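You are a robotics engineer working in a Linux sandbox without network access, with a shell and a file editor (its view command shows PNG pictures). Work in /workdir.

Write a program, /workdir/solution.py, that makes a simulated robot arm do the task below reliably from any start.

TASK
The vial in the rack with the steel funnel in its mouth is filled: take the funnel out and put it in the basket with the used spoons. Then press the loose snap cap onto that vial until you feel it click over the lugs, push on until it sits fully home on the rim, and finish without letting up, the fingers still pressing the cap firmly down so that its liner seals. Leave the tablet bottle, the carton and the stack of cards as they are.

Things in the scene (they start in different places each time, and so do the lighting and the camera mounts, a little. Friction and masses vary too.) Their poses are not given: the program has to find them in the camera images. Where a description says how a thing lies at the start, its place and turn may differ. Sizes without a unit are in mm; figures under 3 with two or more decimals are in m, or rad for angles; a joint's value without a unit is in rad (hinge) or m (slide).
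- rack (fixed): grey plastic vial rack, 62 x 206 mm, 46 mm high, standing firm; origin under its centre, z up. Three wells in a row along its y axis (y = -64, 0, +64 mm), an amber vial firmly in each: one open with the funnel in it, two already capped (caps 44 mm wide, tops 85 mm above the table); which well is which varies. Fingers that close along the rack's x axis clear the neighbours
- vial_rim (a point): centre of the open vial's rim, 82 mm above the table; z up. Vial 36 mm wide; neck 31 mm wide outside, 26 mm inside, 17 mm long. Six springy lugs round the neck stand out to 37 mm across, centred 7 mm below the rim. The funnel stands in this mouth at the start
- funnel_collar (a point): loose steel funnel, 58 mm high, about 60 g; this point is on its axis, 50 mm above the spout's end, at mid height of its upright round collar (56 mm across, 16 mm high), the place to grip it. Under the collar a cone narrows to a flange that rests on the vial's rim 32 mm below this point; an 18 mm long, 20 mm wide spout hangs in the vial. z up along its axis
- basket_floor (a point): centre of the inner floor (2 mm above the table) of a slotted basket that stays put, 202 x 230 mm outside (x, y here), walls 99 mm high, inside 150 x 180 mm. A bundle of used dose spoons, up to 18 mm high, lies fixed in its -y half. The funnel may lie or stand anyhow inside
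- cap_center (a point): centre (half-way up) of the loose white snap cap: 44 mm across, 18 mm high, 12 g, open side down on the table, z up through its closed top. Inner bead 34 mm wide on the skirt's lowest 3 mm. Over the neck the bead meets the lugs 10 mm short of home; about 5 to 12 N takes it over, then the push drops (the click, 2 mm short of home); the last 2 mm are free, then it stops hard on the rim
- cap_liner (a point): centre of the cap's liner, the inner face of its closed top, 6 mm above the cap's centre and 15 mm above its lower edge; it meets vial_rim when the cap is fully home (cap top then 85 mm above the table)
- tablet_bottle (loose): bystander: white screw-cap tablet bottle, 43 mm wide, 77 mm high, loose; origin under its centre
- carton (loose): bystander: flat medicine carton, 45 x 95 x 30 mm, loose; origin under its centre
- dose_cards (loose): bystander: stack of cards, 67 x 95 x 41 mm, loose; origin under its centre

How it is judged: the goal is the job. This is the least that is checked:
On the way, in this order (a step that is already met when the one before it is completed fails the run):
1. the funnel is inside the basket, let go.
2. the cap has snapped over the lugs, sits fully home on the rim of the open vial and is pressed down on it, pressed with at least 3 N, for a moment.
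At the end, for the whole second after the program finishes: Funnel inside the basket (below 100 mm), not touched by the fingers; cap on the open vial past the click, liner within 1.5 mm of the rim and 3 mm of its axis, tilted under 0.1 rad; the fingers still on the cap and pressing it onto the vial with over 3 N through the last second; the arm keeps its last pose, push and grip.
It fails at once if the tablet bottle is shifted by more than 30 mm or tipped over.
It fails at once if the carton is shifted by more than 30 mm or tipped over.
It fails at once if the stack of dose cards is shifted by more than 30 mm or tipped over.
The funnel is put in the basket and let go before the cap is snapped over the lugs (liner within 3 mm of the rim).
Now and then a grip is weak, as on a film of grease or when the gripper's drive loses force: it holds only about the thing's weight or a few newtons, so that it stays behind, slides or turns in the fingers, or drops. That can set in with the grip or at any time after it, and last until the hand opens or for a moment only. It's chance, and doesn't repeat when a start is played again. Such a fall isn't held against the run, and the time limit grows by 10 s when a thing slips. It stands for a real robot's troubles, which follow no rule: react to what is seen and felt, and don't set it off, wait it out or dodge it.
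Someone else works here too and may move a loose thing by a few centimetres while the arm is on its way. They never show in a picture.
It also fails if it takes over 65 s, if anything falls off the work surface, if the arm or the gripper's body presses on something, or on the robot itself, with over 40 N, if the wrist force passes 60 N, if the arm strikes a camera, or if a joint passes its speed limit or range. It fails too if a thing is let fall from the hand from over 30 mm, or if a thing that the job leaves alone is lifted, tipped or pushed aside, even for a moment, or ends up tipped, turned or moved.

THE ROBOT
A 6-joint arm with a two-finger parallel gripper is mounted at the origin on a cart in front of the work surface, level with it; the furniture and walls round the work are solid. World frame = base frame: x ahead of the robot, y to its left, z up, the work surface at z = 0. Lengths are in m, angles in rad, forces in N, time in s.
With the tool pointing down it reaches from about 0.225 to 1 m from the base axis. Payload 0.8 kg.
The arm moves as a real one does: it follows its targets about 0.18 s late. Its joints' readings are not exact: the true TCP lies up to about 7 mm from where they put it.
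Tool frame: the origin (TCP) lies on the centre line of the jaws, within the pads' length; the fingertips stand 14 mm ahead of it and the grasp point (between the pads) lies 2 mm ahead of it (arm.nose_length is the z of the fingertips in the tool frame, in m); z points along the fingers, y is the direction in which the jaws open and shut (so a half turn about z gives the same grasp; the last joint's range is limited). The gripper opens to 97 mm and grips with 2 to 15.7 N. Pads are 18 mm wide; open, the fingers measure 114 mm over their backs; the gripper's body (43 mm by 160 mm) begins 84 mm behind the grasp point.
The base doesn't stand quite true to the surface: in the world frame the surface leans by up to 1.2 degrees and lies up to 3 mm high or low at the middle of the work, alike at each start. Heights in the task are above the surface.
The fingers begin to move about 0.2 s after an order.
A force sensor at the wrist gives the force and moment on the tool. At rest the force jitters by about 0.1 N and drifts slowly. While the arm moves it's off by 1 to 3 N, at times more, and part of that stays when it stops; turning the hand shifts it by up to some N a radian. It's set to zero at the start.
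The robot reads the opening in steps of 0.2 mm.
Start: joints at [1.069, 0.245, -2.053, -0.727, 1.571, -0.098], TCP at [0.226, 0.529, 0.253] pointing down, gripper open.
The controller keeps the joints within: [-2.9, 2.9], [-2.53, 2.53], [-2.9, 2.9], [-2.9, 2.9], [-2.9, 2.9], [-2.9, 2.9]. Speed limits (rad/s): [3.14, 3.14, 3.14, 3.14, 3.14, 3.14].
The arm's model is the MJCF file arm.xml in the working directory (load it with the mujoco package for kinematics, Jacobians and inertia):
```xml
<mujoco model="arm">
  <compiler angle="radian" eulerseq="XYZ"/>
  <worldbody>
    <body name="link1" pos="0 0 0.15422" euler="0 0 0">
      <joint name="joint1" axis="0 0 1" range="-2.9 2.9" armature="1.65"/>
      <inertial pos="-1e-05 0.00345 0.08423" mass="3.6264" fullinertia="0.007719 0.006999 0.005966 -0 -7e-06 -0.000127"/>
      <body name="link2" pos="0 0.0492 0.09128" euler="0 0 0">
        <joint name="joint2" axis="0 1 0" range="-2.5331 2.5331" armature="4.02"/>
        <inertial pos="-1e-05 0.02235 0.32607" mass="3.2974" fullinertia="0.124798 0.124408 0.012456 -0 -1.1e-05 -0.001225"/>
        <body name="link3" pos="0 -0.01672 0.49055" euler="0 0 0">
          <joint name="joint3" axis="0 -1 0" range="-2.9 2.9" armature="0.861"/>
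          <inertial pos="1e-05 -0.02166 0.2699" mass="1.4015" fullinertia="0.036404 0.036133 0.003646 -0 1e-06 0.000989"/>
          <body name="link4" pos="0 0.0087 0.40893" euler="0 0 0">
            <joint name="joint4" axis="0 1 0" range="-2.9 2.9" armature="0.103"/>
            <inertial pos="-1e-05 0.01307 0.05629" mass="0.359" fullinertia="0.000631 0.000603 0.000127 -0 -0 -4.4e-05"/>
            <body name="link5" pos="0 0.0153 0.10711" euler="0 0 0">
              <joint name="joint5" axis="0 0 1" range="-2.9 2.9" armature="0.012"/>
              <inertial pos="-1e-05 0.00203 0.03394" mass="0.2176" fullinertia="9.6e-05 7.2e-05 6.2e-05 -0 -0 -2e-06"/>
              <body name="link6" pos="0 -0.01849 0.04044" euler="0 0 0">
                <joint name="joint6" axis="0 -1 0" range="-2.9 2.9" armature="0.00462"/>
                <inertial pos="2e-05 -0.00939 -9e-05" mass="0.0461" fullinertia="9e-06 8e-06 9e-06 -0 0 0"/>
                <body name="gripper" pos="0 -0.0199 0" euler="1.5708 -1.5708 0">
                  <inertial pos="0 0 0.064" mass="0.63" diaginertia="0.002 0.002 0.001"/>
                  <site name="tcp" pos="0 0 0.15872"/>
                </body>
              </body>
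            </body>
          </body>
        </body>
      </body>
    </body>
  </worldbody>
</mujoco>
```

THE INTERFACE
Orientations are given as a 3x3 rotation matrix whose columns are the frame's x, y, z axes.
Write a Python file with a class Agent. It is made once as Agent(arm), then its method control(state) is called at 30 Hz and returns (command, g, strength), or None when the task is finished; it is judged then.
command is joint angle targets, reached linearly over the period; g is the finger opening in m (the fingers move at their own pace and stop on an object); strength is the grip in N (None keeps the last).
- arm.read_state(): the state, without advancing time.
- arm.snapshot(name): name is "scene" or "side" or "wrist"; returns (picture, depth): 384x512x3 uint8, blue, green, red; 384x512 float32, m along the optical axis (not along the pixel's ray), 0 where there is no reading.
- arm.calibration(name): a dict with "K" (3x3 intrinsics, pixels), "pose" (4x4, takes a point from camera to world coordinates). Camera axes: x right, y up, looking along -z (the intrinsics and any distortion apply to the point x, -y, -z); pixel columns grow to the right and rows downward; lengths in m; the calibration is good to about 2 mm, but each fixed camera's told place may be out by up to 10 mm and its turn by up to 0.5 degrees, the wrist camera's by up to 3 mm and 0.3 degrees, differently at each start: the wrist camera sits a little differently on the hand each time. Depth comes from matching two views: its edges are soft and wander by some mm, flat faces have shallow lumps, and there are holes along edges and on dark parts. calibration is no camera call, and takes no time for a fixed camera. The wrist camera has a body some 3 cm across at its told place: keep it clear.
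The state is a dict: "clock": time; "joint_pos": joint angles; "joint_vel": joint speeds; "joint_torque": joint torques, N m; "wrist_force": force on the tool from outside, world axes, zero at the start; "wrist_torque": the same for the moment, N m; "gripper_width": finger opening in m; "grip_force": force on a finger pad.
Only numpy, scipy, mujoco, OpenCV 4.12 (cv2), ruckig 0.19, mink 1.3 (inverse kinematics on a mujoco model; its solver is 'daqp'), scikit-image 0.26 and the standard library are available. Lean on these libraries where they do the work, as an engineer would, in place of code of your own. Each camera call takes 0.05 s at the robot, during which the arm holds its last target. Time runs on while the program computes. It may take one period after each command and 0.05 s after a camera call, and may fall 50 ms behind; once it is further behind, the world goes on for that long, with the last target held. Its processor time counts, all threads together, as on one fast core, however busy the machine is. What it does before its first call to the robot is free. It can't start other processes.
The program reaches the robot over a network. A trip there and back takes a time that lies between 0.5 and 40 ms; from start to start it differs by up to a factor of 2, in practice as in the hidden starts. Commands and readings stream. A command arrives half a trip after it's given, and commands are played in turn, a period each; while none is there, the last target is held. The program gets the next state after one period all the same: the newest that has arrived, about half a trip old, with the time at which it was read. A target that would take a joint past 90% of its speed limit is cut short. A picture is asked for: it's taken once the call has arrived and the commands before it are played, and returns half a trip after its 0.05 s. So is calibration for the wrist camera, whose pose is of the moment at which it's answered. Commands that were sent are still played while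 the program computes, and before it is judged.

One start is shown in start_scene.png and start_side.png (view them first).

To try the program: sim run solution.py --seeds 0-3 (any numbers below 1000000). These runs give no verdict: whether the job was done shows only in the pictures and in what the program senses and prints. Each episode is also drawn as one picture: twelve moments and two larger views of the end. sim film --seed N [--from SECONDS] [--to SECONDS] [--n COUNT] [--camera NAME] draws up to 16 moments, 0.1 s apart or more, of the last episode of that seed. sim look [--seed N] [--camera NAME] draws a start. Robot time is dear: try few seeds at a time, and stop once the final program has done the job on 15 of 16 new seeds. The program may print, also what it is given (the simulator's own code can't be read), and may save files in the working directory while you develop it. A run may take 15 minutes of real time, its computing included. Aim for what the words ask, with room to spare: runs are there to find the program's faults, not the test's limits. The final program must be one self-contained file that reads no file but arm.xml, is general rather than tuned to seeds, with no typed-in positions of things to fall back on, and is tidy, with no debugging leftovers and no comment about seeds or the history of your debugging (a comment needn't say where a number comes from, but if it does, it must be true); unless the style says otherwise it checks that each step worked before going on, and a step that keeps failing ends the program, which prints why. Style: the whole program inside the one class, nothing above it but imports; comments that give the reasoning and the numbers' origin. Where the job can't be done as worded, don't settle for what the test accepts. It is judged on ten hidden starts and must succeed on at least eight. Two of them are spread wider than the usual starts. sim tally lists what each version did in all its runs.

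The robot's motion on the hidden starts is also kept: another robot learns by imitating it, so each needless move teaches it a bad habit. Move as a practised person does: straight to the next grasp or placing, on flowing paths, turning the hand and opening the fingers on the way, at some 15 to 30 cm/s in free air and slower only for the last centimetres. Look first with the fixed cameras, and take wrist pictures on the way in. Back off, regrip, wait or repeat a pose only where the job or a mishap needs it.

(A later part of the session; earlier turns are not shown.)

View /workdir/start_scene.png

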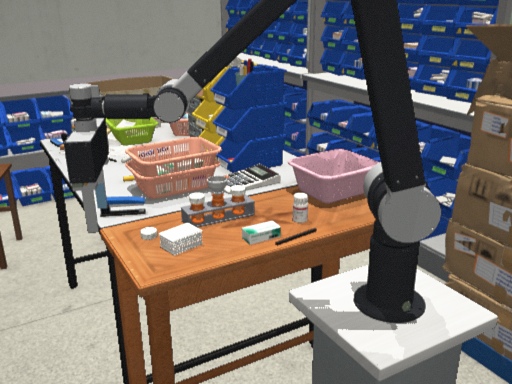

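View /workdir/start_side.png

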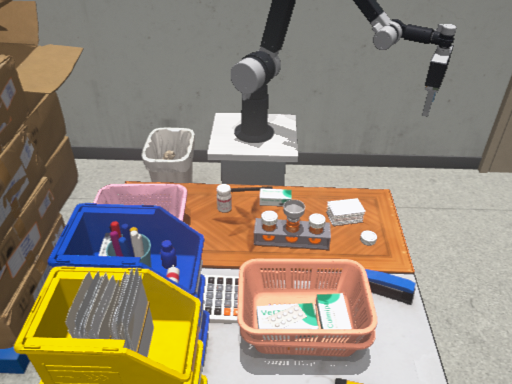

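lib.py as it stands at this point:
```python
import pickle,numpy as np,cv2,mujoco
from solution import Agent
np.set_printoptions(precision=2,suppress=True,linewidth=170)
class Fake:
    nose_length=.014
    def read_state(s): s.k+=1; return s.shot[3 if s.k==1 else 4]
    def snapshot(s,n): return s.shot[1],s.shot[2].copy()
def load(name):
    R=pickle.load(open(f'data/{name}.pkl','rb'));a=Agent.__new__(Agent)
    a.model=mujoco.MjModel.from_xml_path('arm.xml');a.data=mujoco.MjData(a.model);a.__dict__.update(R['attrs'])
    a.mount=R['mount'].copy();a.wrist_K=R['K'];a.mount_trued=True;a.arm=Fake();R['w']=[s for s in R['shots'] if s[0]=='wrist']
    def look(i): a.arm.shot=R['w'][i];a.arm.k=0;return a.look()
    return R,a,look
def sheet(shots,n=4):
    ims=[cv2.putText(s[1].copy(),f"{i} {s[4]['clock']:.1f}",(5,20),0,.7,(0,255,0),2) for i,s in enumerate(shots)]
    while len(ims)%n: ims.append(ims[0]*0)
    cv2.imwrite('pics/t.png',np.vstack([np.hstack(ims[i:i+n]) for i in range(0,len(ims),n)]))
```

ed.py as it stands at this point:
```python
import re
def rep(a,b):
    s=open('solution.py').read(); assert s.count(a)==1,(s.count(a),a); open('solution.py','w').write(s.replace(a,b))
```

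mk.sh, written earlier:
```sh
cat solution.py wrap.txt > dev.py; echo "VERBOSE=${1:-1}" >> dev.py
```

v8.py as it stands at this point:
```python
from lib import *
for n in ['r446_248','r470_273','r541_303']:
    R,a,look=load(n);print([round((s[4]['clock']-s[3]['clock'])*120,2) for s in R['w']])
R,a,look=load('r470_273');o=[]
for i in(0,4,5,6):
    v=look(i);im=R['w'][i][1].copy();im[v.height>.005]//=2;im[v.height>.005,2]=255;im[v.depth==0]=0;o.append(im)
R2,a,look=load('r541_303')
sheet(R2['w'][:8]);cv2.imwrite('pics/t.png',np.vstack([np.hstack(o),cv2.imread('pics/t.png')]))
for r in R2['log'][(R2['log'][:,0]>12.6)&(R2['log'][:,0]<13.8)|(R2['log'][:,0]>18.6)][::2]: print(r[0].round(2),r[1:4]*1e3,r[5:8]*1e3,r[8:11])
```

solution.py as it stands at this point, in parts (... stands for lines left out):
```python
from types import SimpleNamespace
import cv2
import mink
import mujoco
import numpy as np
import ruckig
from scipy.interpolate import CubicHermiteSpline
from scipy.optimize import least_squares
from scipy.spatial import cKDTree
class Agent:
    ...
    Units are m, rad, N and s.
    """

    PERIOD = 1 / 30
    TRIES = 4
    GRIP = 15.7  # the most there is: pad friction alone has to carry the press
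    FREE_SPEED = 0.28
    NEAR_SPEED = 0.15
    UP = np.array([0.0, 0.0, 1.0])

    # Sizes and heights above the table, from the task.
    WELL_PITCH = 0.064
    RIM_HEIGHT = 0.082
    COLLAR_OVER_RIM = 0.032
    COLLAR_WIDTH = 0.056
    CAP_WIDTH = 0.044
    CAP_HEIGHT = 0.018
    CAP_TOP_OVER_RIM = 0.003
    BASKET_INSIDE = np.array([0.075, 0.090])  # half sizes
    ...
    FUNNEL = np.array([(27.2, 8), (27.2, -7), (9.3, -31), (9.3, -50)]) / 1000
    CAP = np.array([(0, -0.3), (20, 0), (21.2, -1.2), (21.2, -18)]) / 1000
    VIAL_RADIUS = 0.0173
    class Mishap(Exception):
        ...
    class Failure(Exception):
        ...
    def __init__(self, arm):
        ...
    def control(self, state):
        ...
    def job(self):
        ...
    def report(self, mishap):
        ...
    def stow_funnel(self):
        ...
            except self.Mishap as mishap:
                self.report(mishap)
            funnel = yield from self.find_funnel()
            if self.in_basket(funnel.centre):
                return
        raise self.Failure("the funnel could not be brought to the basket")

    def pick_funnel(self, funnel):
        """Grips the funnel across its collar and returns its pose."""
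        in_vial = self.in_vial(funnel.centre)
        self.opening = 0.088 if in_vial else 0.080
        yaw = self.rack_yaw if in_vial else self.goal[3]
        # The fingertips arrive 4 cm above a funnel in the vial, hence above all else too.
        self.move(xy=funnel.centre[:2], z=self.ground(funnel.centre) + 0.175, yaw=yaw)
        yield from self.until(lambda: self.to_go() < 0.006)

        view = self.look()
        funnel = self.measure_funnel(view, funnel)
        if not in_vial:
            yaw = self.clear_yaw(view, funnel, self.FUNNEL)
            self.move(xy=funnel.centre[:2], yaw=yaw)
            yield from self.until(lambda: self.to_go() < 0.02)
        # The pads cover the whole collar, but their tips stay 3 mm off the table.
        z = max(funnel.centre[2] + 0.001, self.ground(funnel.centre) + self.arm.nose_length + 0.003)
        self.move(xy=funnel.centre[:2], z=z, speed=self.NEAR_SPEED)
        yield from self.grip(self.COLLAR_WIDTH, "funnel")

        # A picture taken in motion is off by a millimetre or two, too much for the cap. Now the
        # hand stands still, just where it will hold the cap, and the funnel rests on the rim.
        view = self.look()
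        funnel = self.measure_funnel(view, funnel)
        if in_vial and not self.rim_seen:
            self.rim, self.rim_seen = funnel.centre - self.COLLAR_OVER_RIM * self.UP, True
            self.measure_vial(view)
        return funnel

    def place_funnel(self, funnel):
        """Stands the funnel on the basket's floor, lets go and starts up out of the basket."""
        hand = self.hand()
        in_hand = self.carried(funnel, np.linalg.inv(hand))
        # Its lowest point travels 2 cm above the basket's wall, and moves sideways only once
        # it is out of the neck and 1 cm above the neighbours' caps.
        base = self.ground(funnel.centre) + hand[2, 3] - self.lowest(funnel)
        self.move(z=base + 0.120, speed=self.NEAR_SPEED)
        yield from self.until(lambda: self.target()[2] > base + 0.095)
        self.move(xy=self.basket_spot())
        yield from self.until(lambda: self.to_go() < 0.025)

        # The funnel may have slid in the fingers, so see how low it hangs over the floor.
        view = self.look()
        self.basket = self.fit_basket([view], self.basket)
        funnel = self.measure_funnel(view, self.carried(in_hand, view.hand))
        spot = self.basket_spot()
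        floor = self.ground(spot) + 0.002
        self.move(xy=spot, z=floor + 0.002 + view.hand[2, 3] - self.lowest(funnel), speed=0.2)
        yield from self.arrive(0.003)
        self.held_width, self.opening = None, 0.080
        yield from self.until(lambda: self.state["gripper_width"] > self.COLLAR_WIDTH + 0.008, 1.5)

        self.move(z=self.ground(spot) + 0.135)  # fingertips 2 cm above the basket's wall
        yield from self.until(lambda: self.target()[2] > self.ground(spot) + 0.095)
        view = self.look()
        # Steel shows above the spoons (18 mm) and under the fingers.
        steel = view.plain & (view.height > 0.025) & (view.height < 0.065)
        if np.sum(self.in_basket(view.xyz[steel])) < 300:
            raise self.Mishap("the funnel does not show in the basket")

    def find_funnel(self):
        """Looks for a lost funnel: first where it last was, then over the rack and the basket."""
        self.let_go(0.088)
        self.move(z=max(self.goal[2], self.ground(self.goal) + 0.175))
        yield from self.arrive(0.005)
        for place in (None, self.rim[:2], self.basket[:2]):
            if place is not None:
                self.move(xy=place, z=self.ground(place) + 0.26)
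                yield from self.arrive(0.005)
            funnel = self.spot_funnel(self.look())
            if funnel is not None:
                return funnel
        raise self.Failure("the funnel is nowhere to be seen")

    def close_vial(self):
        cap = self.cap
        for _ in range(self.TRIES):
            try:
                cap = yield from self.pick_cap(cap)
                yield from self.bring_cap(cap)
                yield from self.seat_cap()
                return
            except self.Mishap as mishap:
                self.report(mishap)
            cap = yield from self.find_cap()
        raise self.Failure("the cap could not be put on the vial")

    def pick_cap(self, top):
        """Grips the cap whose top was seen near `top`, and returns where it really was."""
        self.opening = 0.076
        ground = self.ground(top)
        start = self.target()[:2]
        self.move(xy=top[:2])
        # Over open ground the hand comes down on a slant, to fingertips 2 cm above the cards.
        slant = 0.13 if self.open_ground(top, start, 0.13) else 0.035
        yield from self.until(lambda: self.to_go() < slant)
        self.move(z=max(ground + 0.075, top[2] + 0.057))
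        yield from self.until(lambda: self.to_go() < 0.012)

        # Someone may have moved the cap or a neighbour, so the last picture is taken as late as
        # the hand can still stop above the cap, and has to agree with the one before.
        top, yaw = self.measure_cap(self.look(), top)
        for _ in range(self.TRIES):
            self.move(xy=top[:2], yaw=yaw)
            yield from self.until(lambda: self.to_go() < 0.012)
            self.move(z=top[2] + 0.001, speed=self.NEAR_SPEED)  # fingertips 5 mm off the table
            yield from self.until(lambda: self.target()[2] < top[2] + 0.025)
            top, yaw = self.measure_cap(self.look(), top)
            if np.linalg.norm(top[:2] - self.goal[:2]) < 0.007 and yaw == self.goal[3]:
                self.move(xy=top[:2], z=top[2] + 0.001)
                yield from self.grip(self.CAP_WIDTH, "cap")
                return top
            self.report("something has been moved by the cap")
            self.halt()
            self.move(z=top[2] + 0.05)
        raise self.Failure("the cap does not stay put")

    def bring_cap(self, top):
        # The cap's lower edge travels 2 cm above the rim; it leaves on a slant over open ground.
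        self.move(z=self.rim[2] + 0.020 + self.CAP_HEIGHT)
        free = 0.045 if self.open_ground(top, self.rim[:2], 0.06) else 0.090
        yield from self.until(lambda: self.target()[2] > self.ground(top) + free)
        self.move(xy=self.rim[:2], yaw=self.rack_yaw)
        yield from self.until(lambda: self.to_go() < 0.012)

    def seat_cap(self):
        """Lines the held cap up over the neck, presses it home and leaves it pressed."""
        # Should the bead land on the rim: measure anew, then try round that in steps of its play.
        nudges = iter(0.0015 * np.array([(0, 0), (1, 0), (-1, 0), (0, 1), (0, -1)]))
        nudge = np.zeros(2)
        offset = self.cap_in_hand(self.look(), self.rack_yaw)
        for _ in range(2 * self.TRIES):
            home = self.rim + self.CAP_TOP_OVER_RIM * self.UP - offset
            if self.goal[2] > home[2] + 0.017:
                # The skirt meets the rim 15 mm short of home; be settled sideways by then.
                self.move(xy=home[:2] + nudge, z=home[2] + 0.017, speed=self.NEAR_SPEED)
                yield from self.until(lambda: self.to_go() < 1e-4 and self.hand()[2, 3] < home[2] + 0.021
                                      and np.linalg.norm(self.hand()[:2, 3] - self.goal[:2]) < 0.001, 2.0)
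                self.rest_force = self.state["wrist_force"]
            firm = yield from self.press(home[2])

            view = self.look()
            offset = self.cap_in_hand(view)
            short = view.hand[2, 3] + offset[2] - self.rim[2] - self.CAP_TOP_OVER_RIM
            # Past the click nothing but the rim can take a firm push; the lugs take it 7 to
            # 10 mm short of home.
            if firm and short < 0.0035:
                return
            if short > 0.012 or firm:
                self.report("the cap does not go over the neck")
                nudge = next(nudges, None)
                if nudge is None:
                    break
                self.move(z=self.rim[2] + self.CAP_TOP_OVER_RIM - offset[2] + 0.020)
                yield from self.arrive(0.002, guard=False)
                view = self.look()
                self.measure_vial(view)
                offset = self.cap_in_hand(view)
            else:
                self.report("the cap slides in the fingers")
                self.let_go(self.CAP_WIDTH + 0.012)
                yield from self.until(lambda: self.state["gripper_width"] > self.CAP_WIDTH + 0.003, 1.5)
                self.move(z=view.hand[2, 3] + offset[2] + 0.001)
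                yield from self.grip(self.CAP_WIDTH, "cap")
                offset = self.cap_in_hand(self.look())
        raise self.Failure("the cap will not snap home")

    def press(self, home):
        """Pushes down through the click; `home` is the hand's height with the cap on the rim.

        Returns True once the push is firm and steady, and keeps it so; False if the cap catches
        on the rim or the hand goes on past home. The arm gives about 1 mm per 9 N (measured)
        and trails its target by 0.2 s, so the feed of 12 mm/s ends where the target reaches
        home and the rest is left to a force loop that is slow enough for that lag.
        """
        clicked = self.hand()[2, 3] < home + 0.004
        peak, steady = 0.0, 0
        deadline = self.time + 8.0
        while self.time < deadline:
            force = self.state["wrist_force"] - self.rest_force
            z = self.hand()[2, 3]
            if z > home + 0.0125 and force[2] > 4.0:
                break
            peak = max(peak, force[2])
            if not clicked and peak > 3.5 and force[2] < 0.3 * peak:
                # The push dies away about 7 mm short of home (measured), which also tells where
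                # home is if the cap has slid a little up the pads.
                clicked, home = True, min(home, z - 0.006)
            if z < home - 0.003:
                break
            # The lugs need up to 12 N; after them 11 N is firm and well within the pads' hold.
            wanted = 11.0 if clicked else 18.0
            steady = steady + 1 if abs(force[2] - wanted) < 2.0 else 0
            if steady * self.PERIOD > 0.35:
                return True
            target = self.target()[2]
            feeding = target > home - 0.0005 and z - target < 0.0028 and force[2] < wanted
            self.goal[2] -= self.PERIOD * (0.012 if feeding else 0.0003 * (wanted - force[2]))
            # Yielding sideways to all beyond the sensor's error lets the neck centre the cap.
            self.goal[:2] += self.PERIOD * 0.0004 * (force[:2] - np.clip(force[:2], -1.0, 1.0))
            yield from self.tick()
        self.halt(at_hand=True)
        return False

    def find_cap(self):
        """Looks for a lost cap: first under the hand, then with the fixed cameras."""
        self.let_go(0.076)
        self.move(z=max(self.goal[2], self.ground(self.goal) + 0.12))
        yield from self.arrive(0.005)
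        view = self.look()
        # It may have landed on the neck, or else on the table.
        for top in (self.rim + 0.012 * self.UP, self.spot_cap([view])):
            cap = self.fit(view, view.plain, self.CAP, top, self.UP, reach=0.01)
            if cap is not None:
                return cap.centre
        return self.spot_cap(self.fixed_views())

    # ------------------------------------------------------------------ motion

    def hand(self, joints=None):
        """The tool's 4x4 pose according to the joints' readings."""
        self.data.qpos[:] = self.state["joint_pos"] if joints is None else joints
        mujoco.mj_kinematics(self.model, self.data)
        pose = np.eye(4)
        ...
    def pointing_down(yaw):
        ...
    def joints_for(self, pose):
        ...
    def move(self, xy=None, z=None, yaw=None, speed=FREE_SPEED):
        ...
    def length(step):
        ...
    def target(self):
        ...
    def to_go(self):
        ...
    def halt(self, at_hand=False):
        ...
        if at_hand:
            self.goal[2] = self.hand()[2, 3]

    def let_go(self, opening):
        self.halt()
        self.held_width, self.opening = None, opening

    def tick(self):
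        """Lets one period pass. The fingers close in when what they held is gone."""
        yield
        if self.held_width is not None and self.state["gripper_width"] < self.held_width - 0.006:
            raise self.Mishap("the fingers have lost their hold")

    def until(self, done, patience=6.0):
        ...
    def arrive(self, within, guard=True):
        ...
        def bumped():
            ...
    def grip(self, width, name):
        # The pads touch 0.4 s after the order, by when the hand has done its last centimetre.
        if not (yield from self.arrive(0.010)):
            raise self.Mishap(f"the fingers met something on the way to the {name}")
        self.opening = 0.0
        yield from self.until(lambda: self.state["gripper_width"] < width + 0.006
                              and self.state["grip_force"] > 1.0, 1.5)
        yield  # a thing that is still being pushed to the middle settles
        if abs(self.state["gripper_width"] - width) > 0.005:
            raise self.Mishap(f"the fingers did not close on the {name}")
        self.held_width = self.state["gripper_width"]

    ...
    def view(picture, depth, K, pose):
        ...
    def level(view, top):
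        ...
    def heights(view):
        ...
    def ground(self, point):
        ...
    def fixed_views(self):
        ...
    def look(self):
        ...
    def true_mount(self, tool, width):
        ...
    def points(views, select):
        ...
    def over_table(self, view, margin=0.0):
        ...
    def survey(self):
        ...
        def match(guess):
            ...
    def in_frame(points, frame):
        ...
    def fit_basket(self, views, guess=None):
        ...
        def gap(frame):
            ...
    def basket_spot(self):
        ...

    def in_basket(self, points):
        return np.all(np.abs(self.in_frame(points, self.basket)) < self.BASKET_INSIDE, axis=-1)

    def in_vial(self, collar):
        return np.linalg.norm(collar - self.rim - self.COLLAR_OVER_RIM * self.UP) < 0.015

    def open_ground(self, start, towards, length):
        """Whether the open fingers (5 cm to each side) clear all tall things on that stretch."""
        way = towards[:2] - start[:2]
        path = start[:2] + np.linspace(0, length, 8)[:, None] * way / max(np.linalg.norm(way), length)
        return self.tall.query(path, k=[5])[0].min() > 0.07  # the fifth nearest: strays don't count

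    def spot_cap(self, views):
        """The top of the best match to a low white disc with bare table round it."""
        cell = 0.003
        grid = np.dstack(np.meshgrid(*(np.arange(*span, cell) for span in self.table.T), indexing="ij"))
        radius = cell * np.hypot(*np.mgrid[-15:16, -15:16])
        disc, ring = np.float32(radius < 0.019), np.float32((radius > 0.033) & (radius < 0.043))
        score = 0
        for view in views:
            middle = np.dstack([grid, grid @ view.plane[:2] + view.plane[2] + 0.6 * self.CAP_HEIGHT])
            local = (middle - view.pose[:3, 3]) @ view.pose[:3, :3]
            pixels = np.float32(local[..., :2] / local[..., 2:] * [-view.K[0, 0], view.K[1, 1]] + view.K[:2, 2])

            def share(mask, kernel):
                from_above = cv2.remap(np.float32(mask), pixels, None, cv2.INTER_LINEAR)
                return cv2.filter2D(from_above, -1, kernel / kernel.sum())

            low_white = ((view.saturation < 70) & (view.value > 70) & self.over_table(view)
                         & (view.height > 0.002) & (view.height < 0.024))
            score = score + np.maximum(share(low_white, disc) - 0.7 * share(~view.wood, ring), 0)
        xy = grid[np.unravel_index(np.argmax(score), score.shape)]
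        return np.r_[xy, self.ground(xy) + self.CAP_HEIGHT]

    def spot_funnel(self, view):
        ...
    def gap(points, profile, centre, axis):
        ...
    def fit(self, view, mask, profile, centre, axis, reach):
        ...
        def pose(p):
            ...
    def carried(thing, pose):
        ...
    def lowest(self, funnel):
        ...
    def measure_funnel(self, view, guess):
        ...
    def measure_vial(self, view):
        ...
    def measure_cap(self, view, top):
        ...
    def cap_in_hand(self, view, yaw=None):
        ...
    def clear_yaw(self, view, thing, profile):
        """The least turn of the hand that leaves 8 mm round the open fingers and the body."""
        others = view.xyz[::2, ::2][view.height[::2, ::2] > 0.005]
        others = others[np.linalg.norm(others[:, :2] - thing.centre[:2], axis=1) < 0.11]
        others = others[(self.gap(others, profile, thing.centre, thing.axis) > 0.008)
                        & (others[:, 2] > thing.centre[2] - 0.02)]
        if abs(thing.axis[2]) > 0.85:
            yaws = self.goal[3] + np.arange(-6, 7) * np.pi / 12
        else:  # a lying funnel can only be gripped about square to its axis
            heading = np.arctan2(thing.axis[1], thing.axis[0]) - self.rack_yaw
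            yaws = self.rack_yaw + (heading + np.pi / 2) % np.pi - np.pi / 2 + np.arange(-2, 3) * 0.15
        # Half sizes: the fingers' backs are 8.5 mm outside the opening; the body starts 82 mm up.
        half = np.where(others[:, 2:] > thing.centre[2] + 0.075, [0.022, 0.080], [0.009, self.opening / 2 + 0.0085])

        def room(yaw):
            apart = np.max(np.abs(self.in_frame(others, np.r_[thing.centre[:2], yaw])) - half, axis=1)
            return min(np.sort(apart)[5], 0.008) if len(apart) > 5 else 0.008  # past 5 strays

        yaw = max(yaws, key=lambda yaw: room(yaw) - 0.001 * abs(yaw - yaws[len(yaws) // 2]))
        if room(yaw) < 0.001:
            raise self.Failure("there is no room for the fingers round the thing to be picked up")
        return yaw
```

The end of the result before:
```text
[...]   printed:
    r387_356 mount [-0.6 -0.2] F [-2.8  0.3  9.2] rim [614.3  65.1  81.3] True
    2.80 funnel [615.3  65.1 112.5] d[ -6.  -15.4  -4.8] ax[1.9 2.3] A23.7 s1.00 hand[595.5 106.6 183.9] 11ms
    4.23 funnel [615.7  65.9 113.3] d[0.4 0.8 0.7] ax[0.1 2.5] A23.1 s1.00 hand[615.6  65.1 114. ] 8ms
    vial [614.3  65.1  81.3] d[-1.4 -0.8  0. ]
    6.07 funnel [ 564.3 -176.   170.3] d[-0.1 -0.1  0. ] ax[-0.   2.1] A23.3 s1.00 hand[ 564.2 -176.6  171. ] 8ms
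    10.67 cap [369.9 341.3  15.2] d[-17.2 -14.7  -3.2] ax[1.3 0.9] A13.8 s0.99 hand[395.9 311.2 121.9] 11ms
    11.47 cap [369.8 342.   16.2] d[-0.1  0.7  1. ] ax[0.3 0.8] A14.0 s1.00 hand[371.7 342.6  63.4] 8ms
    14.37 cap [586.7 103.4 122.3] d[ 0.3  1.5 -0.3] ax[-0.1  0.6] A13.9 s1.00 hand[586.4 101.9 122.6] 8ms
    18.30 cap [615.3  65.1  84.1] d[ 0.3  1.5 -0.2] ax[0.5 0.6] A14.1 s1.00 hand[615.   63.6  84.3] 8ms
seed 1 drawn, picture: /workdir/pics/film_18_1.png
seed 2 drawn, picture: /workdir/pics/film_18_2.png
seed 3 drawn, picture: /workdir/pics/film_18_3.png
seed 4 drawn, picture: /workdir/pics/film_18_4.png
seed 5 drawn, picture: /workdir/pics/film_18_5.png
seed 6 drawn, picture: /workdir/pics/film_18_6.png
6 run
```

```bash
cd /workdir; cat > plot.py <<'E'
from lib import *
import sys
rows=[]
for n in sys.argv[1:]:
    L=pickle.load(open(f'data/{n}.pkl','rb'))['log'];im=np.full((330,1900,3),255,np.uint8);T=max(22,L[-1,0])
    X=lambda t:t/T*1400
    def pl(x,y,c):cv2.polylines(im,[np.int32(np.c_[x,y]*4)],False,c,1,cv2.LINE_AA,2)
    for t in range(int(T)): cv2.line(im,(int(X(t)),0),(int(X(t)),330),(230,230,230));cv2.putText(im,str(t),(int(X(t)),12),0,.4,(0,0,0))
    for y in (0,100,200,300): cv2.line(im,(0,320-y),(1900,320-y),(200,200,200))
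    v=np.linalg.norm(np.diff(L[:,5:8],axis=0),axis=1)/np.maximum(np.diff(L[:,0]),1e-3)
    pl(X(L[1:,0]),320-v*800,(255,0,0));pl(X(L[:,0]),320-L[:,7]*1000,(0,150,0));pl(X(L[:,0]),220-L[:,10]*10,(0,0,255));pl(X(L[:,0]),220-L[:,8]*10,(200,120,255));pl(X(L[:,0]),320-L[:,11]*1000,(0,0,0));pl(X(L[:,0]),320-L[:,4]*100,(0,180,220))
    pl(1720-L[:,6]*550,320-L[:,7]*1000,(0,0,0));rows.append(im)
cv2.imwrite('pics/t.png',np.vstack(rows))
E
python plot.py r470_273 r541_303 r443_369 r447_199 r371_285
cat > v10.py <<'E'
from lib import *
R,a,look=load('r470_273');a.opening=.076;a.goal[3]=a.rack_yaw;o=[]
for i in(4,5,6):
    v=look(i);p=v.xyz[v.height>.005];c=np.array([.4575,.270,.014]);p=p[(np.linalg.norm(p[:,:2]-c[:2],axis=1)<.06)];g=a.gap(p,a.CAP,c,a.UP);print(i,(g>.008).sum(),(p[g>.008]-c)[::3][:20]*1e3, v.hand[:2,0])
E
python v10.py
```

View /workdir/pics/t.png

```text
4 0 [] [-0.22  0.97]
5 21 [[40.54 12.86 63.21]
 [41.13 11.93 62.34]
 [41.3  11.43 62.32]
 [41.91  8.17 57.74]
 [41.6  10.24 61.15]
 [41.   12.52 64.97]
 [41.72 10.36 62.12]] [-0.22  0.97]
6 2 [[38.25 -7.08 54.23]] [0.29 0.96]
```

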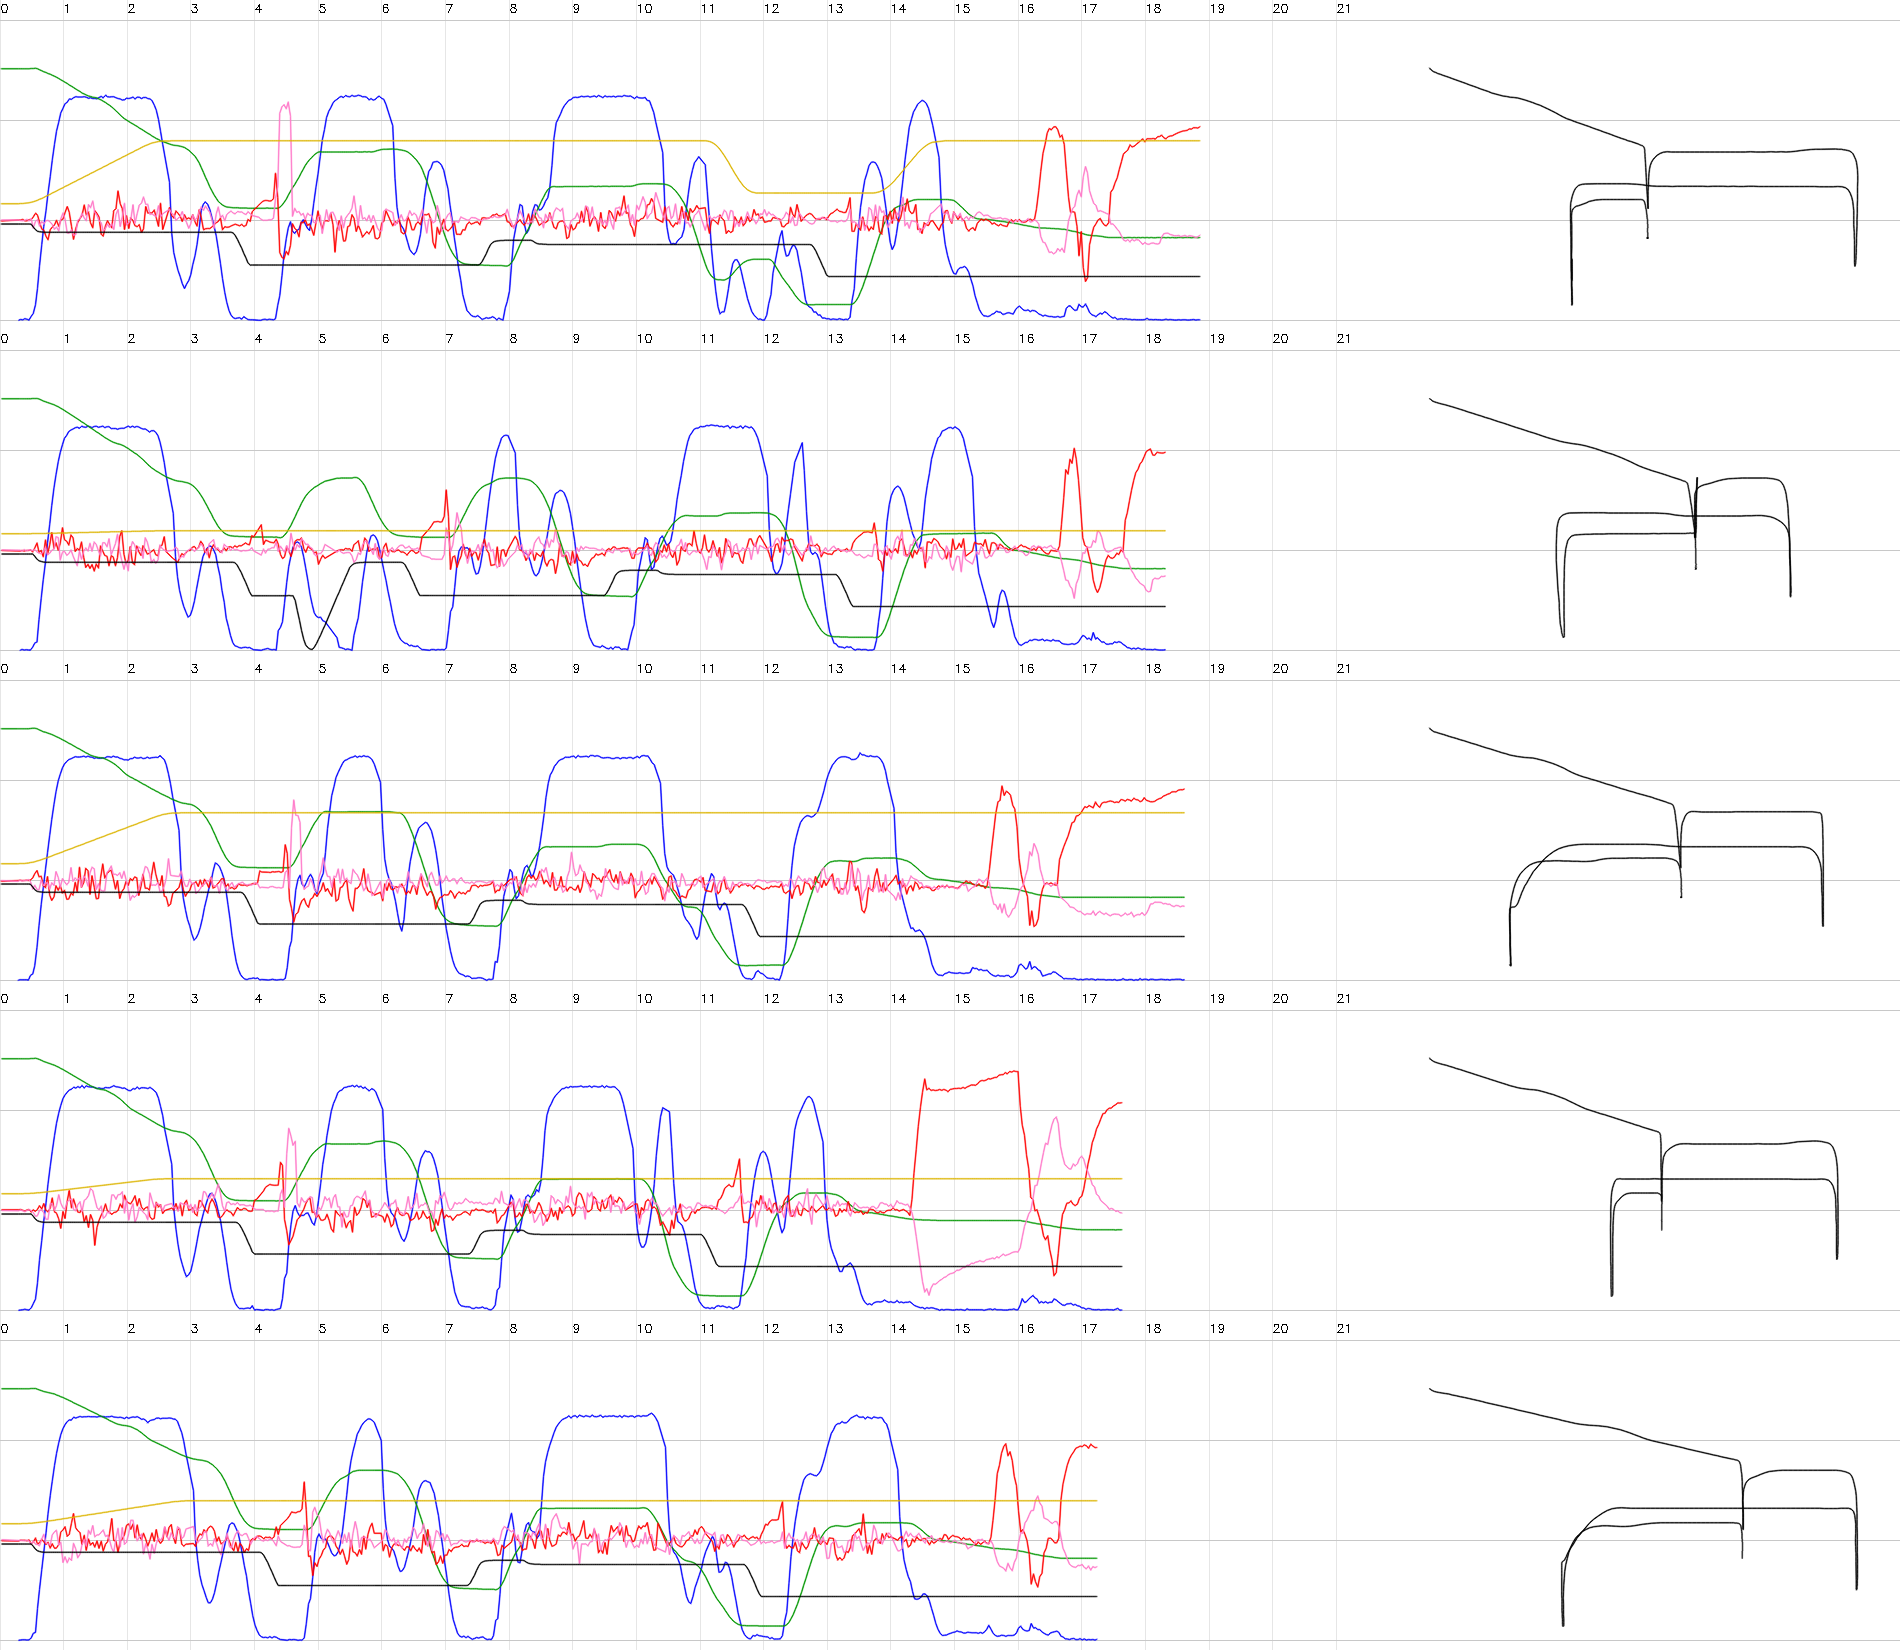

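```bash
cd /workdir; cat > e2.py <<'E'
from ed import rep
s=open('solution.py').read()
a=s.index('    def pick_funnel');b=s.index('    def seat_cap')
s=s[:a]+'''    def pick_funnel(self, funnel):
        """Grips the funnel across its collar and returns its pose."""
        in_vial = self.in_vial(funnel.centre)
        self.opening = 0.088 if in_vial else 0.080
        # The hand curves in to where its tips are 14 mm above a funnel in the vial, and so above
        # all else too; the picture is taken once the fingers no longer hide the funnel.
        over = max(self.ground(funnel.centre) + 0.150, funnel.centre[2] + 0.036)
        self.move(xy=funnel.centre[:2], z=min(self.goal[2], over + 0.05), yaw=self.rack_yaw if in_vial else None)
        yield from self.until(lambda: self.to_go() < 0.09)
        self.move(z=over, speed=self.NEAR_SPEED)
        yield from self.until(lambda: self.to_go() < 0.006)

        view = self.look()
        funnel = self.measure_funnel(view, funnel)
        self.move(xy=funnel.centre[:2], yaw=None if in_vial else self.clear_yaw(view, funnel, self.FUNNEL))
        yield from self.until(lambda: self.to_go() < 0.02)
        # The pads cover the whole collar, but their tips stay 4 mm off the table.
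        self.move(z=max(funnel.centre[2] + 0.001, self.ground(funnel.centre) + self.arm.nose_length + 0.004),
                  speed=self.NEAR_SPEED)
        yield from self.grip(self.COLLAR_WIDTH, "funnel")

        # A picture taken in motion is off by a millimetre or two, too much for the cap. Now the
        # hand stands still, just where it will hold the cap, and the funnel rests on the rim.
        view = self.look()
        funnel = self.measure_funnel(view, funnel)
        if in_vial and not self.rim_seen:
            self.rim, self.rim_seen = funnel.centre - self.COLLAR_OVER_RIM * self.UP, True
            self.measure_vial(view)
        return funnel

    def place_funnel(self, funnel):
        """Stands the funnel on the basket's floor, lets go and starts up out of the basket."""
        hand = self.hand()
        in_hand = self.carried(funnel, np.linalg.inv(hand))
        hang = hand[2, 3] - self.lowest(funnel)
        base = self.ground(funnel.centre) + hang
        # A brisk start bends the arm's path by more than the spout's 3 mm of play in the neck.
        self.move(z=hand[2, 3] + 0.025, speed=0.05)
        yield from self.until(lambda: self.target()[2] > hand[2, 3] + 0.008)
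        # The funnel's lowest point passes 25 mm over the basket's wall. It sets off sideways
        # once it is out of the neck and 1 cm above the neighbours' caps.
        self.move(z=max(base + 0.125, self.goal[2]), speed=0.2)
        yield from self.until(lambda: self.target()[2] > base + 0.095)
        self.move(xy=self.basket_spot())
        yield from self.until(lambda: self.to_go() < 0.06)  # by now the spout is past the wall

        # It may have slid in the fingers, so the last 3 cm wait for a look at how low it hangs.
        self.move(z=self.ground(self.basket) + hang + 0.03, speed=0.2)
        yield from self.until(lambda: self.target()[2] < self.goal[2] + 0.04)
        view = self.look()
        self.basket = self.fit_basket([view], self.basket)
        funnel = self.measure_funnel(view, self.carried(in_hand, view.hand))
        spot = self.basket_spot()
        ground = self.ground(spot)
        # The floor is 2 mm thick; 2 mm more are for the error in the table's plane.
        self.move(xy=spot, z=ground + 0.004 + view.hand[2, 3] - self.lowest(funnel), speed=0.1)
        yield from self.arrive(0.006)  # the fingers start 0.2 s late, when the hand is there
        self.held_width, self.opening = None, 0.076
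        yield from self.until(lambda: self.state["gripper_width"] > self.COLLAR_WIDTH + 0.004, 1.5)

        view = self.look()
        steel = view.plain & (view.height > 0.025) & (view.height < 0.065)  # above the spoons
        if np.sum(self.in_basket(view.xyz[steel])) < 300:
            raise self.Mishap("the funnel does not show in the basket")
        self.move(z=ground + self.TRAVEL_HEIGHT)
        yield from self.until(lambda: self.target()[2] > ground + 0.085)  # tips above the funnel

    def find_funnel(self):
        """Looks for a lost funnel: first where it last was, then over the rack and the basket."""
        yield from self.stand_off(0.088, 0.160)
        for place in (None, self.rim[:2], self.basket[:2]):
            if place is not None:
                self.move(xy=place, z=self.ground(place) + 0.26)
                yield from self.arrive(0.005)
            funnel = self.spot_funnel(self.look())
            if funnel is not None:
                return funnel
        raise self.Failure("the funnel is nowhere to be seen")

    def close_vial(self):
        top = self.cap
        for _ in range(self.TRIES):
            try:
                top = yield from self.pick_cap(top)
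                yield from self.bring_cap(top)
                yield from self.seat_cap()
                return
            except self.Mishap as mishap:
                self.report(mishap)
            top = yield from self.find_cap()
        raise self.Failure("the cap could not be put on the vial")

    def pick_cap(self, top):
        """Grips the cap whose top was seen near `top`, and returns where it really was."""
        self.opening = 0.076
        ground, start = self.ground(top), self.target()
        way, free = np.linalg.norm(top[:2] - start[:2]), self.free_run(top, start)
        if way > free + 0.02 and self.goal[2] < ground + 0.12:
            self.move(z=ground + self.TRAVEL_HEIGHT)
            yield from self.until(lambda: self.target()[2] > ground + 0.11)
        self.move(xy=top[:2])
        # Past the tall things the hand curves down, to fingertips 2 cm above the cards. It
        # covers the last 4 cm sideways before it has sunk by 2 cm.
        yield from self.until(lambda: self.to_go() < min(free, 0.09) + 0.04)
        self.move(z=max(ground + 0.075, top[2] + 0.057), speed=self.NEAR_SPEED)
        yield from self.until(lambda: self.to_go() < 0.02)

        # Someone may have moved the cap or a neighbour, so the last picture is taken as late as
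        # the hand can still stop above the cap, and has to agree with the one before.
        top, yaw = self.measure_cap(self.look(), top)
        for _ in range(self.TRIES):
            self.move(xy=top[:2], yaw=yaw)
            yield from self.until(lambda: self.to_go() < 0.025)
            self.move(z=top[2] + 0.001, speed=self.NEAR_SPEED)  # fingertips 5 mm off the table
            yield from self.until(lambda: self.target()[2] < top[2] + 0.025)
            top, yaw = self.measure_cap(self.look(), top)
            if np.linalg.norm(top[:2] - self.goal[:2]) < 0.007 and yaw == self.goal[3]:
                self.move(xy=top[:2], z=top[2] + 0.001)
                yield from self.grip(self.CAP_WIDTH, "cap")
                return top
            self.report("the cap or a thing next to it has been moved")
            self.halt()
            self.move(z=top[2] + 0.045)
        raise self.Failure("the cap does not stay put")

    def bring_cap(self, top):
        # The cap's lower edge travels 25 mm above the rim. With 5 cm of open ground ahead it can
        # leave on a slant: it is above the cards after 1 cm and at full height after 5.
        self.move(z=self.rim[2] + 0.025 + self.CAP_HEIGHT)
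        off = 0.045 if self.free_run(top, self.rim) > 0.05 else 0.075
        yield from self.until(lambda: self.target()[2] > self.ground(top) + off)
        self.move(xy=self.rim[:2], yaw=self.rack_yaw)
        yield from self.until(lambda: self.to_go() < 0.03)

'''+s[b:]
a=s.index('    def find_cap');b=s.index('    # ------------------------------------------------------------------ motion')
s=s[:a]+'''    def find_cap(self):
        """Looks for a lost cap: first under the hand, then with the fixed cameras."""
        yield from self.stand_off(0.076, 0.075 if self.free_run(self.goal, self.rim) > 0 else self.TRAVEL_HEIGHT)
        view = self.look()
        # It may have landed on the neck, where its top is 13 mm above the rim, or on the table.
        for top in (self.rim + 0.013 * self.UP, self.spot_cap([view])):
            cap = self.fit(view, view.plain, self.CAP, top, self.UP, reach=0.01)
            if cap is not None:
                return cap.centre
        return self.spot_cap(self.fixed_views())

'''+s[b:]
a=s.index('    def open_ground');b=s.index('    def spot_cap')
s=s[:a]+'''    def free_run(self, start, towards):
        """How far the open fingers (5 cm to each side) can go that way clear of all tall things."""
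        way = towards[:2] - start[:2]
        steps = np.linspace(0, 1, 50)
        # The fifth nearest point, so that strays don't count.
        blocked = self.tall.query(start[:2] + steps[:, None] * way, k=[5])[0][:, 0] < 0.07
        return np.linalg.norm(way) * (steps[np.argmax(blocked)] if blocked.any() else 1.0)

'''+s[b:]
open('solution.py','w').write(s)
rep('''    def tick(self):''','''    def stand_off(self, opening, height):
        """After a mishap: opens the fingers and rises to where the wrist camera has a view."""
        self.let_go(opening)
        self.move(z=max(self.goal[2], self.ground(self.goal) + height), speed=self.NEAR_SPEED)
        yield from self.until(lambda: not self.legs and self.state["gripper_width"] > opening - 0.005, 3.0)

    def tick(self):''')
rep('''    NEAR_SPEED = 0.15
''','''    NEAR_SPEED = 0.15
    TRAVEL_HEIGHT = 0.135  # of the empty hand: its tips pass 2 cm over the basket's wall
''')
rep('''            # The lugs need up to 12 N; after them 11 N is firm and well within the pads' hold.
            wanted = 11.0 if clicked else 18.0
            steady = steady + 1 if abs(force[2] - wanted) < 2.0 else 0''','''            # The lugs need up to 12 N and some friction on top. After them 12 N is four times
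            # what the seal needs, and half of what the pads have been seen to hold.
            wanted = 12.0 if clicked else 22.0
            steady = steady + 1 if abs(force[2] - wanted) < 3.0 else 0''')
rep('''            target = self.target()[2]
            feeding = target > home - 0.0005 and z - target < 0.0028 and force[2] < wanted
''','''            feeding = self.target()[2] > home - 0.001 and force[2] < 8.0
''')
rep("0.0003 * (wanted","0.00035 * (wanted")
rep("The arm gives about 1 mm per 9 N (measured)","The arm gives 1 mm per 5 to 9 N (measured)")
rep('''        others = others[np.linalg.norm(others[:, :2] - thing.centre[:2], axis=1) < 0.11]
''','''        # What shows right by the fingers is their own blurred outline.
        own = (np.linalg.norm(others[:, :2] - view.hand[:2, 3], axis=1) < 0.06) & (others[:, 2] > view.hand[2, 3] - 0.022)
        others = others[~own & (np.linalg.norm(others[:, :2] - thing.centre[:2], axis=1) < 0.11)]
''')
rep("self.arrive(0.010)","self.arrive(0.012)")
E
python e2.py; sh mk.sh 0; sim run dev.py --seeds 7-18 | grep -v drawn
```

```text
seed 7: ran (17.88 s, 0.1 s of it while the program computed)
  peaks (forces smoothed over 0.04 s; joint_speed as a share of its limit): {'wrist_N': 14.04, 'joint_speed': 0.24}
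  printed:
    13.2 s: the cap does not go over the neck.
    r440_216 mount [-0.9  1.4] F [-3.5  0.3  9.9] rim [529.9 145.7  80.7] True
    weak [12.5 12.6] 4 2.6
seed 8: ran (19.01 s, 0.16 s of it while the program computed)
  peaks (forces smoothed over 0.04 s; joint_speed as a share of its limit): {'wrist_N': 5.25, 'joint_speed': 0.27}; upsets: ['cap was moved 16 mm at 9.1 s']
  printed:
    12.7 s: the cap is not in the fingers.
    14.2 s: no cap with its top up shows where it was seen.
    15.5 s: no cap with its top up shows where it was seen.
    16.9 s: no cap with its top up shows where it was seen.
    Stopped: the cap could not be put on the vial.
    r475_282 mount [-0.   1.7] F [ 1.2  0.8 -0.3] rim [533.4   6.8  81.1] True
seed 9: ran (19.41 s, 0.07 s of it while the program computed)
  peaks (forces smoothed over 0.04 s; joint_speed as a share of its limit): {'wrist_N': 12.32, 'joint_speed': 0.3}; upsets: ['cap was moved 22 mm at 9.0 s']
  printed:
    11.3 s: the fingers have lost their hold.
    r568_263 mount [-0.9 -0.6] F [-3.7 -0.6 11.3] rim [488.1  76.1  81.3] True
    weak [11.  11.1] 5 0.7
seed 10: ran (17.17 s, 0.1 s of it while the program computed)
  peaks (forces smoothed over 0.04 s; joint_speed as a share of its limit): {'wrist_N': 14.05, 'joint_speed': 0.22}
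  printed:
    r452_290 mount [2.  2.6] F [-3.4  0.  10.9] rim [504.2  31.2  79.3] True
seed 11: ran (17.38 s, 0.09 s of it while the program computed)
  peaks (forces smoothed over 0.04 s; joint_speed as a share of its limit): {'wrist_N': 13.06, 'joint_speed': 0.26}
  printed:
    r381_213 mount [ 1.1 -0.2] F [-2.  -0.2 10.1] rim [568.6  68.4  80.1] True
seed 12: ran (17.77 s, 0.1 s of it while the program computed)
  peaks (forces smoothed over 0.04 s; joint_speed as a share of its limit): {'wrist_N': 10.84, 'joint_speed': 0.24}
  printed:
    r493_367 mount [-1.8  0.9] F [-4.   0.   9.8] rim [603.3 121.6  81.1] True
seed 13: ran (16.74 s, 0.07 s of it while the program computed)
  peaks (forces smoothed over 0.04 s; joint_speed as a share of its limit): {'wrist_N': 11.5, 'joint_speed': 0.24}; upsets: ['cap was moved 32 mm at 1.9 s']
  printed:
    r553_208 mount [-1.  -0.7] F [-3.4  0.6 10.9] rim [535.3   1.4  82.1] True
seed 14: ran (17.88 s, 0.09 s of it while the program computed)
  peaks (forces smoothed over 0.04 s; joint_speed as a share of its limit): {'wrist_N': 9.94, 'joint_speed': 0.27}
  printed:
    r576_391 mount [0. 0.] F [-3.   0.5  9. ] rim [546.  -33.8  81.1] True
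seed 15: ran (19.99 s, 0.09 s of it while the program computed)
  peaks (forces smoothed over 0.04 s; joint_speed as a share of its limit): {'wrist_N': 12.88, 'joint_speed': 0.2}
  printed:
    14.7 s: the cap does not go over the neck.
    r424_382 mount [-0.4  3.4] F [-3.3  0.8 10.1] rim [554.3 -45.1  82.7] True
seed 16: ran (17.37 s, 0.08 s of it while the program computed)
  peaks (forces smoothed over 0.04 s; joint_speed as a share of its limit): {'wrist_N': 17.05, 'joint_speed': 0.24}; upsets: ['cap was moved 20 mm at 1.4 s']
  printed:
    r388_217 mount [0. 0.] F [-3.3 -0.1  9.5] rim [604.7  27.5  81.1] True
seed 17: ran (17.37 s, 0.08 s of it while the program computed)
  peaks (forces smoothed over 0.04 s; joint_speed as a share of its limit): {'wrist_N': 13.74, 'joint_speed': 0.25}
  printed:
    r407_178 mount [-2.5  1.1] F [-2.8  0.1  9.7] rim [622.8  62.2  81.3] True
seed 18: ran (16.64 s, 0.1 s of it while the program computed)
  peaks (forces smoothed over 0.04 s; joint_speed as a share of its limit): {'wrist_N': 11.88, 'joint_speed': 0.22}; upsets: ['cap was moved 35 mm at 1.8 s']
  printed:
    r442_276 mount [0.7 0.3] F [-2.9 -0.9 11.2] rim [467.5 167.   82. ] True
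    weak [3.5 3.9] 12 1.5
12 run
```

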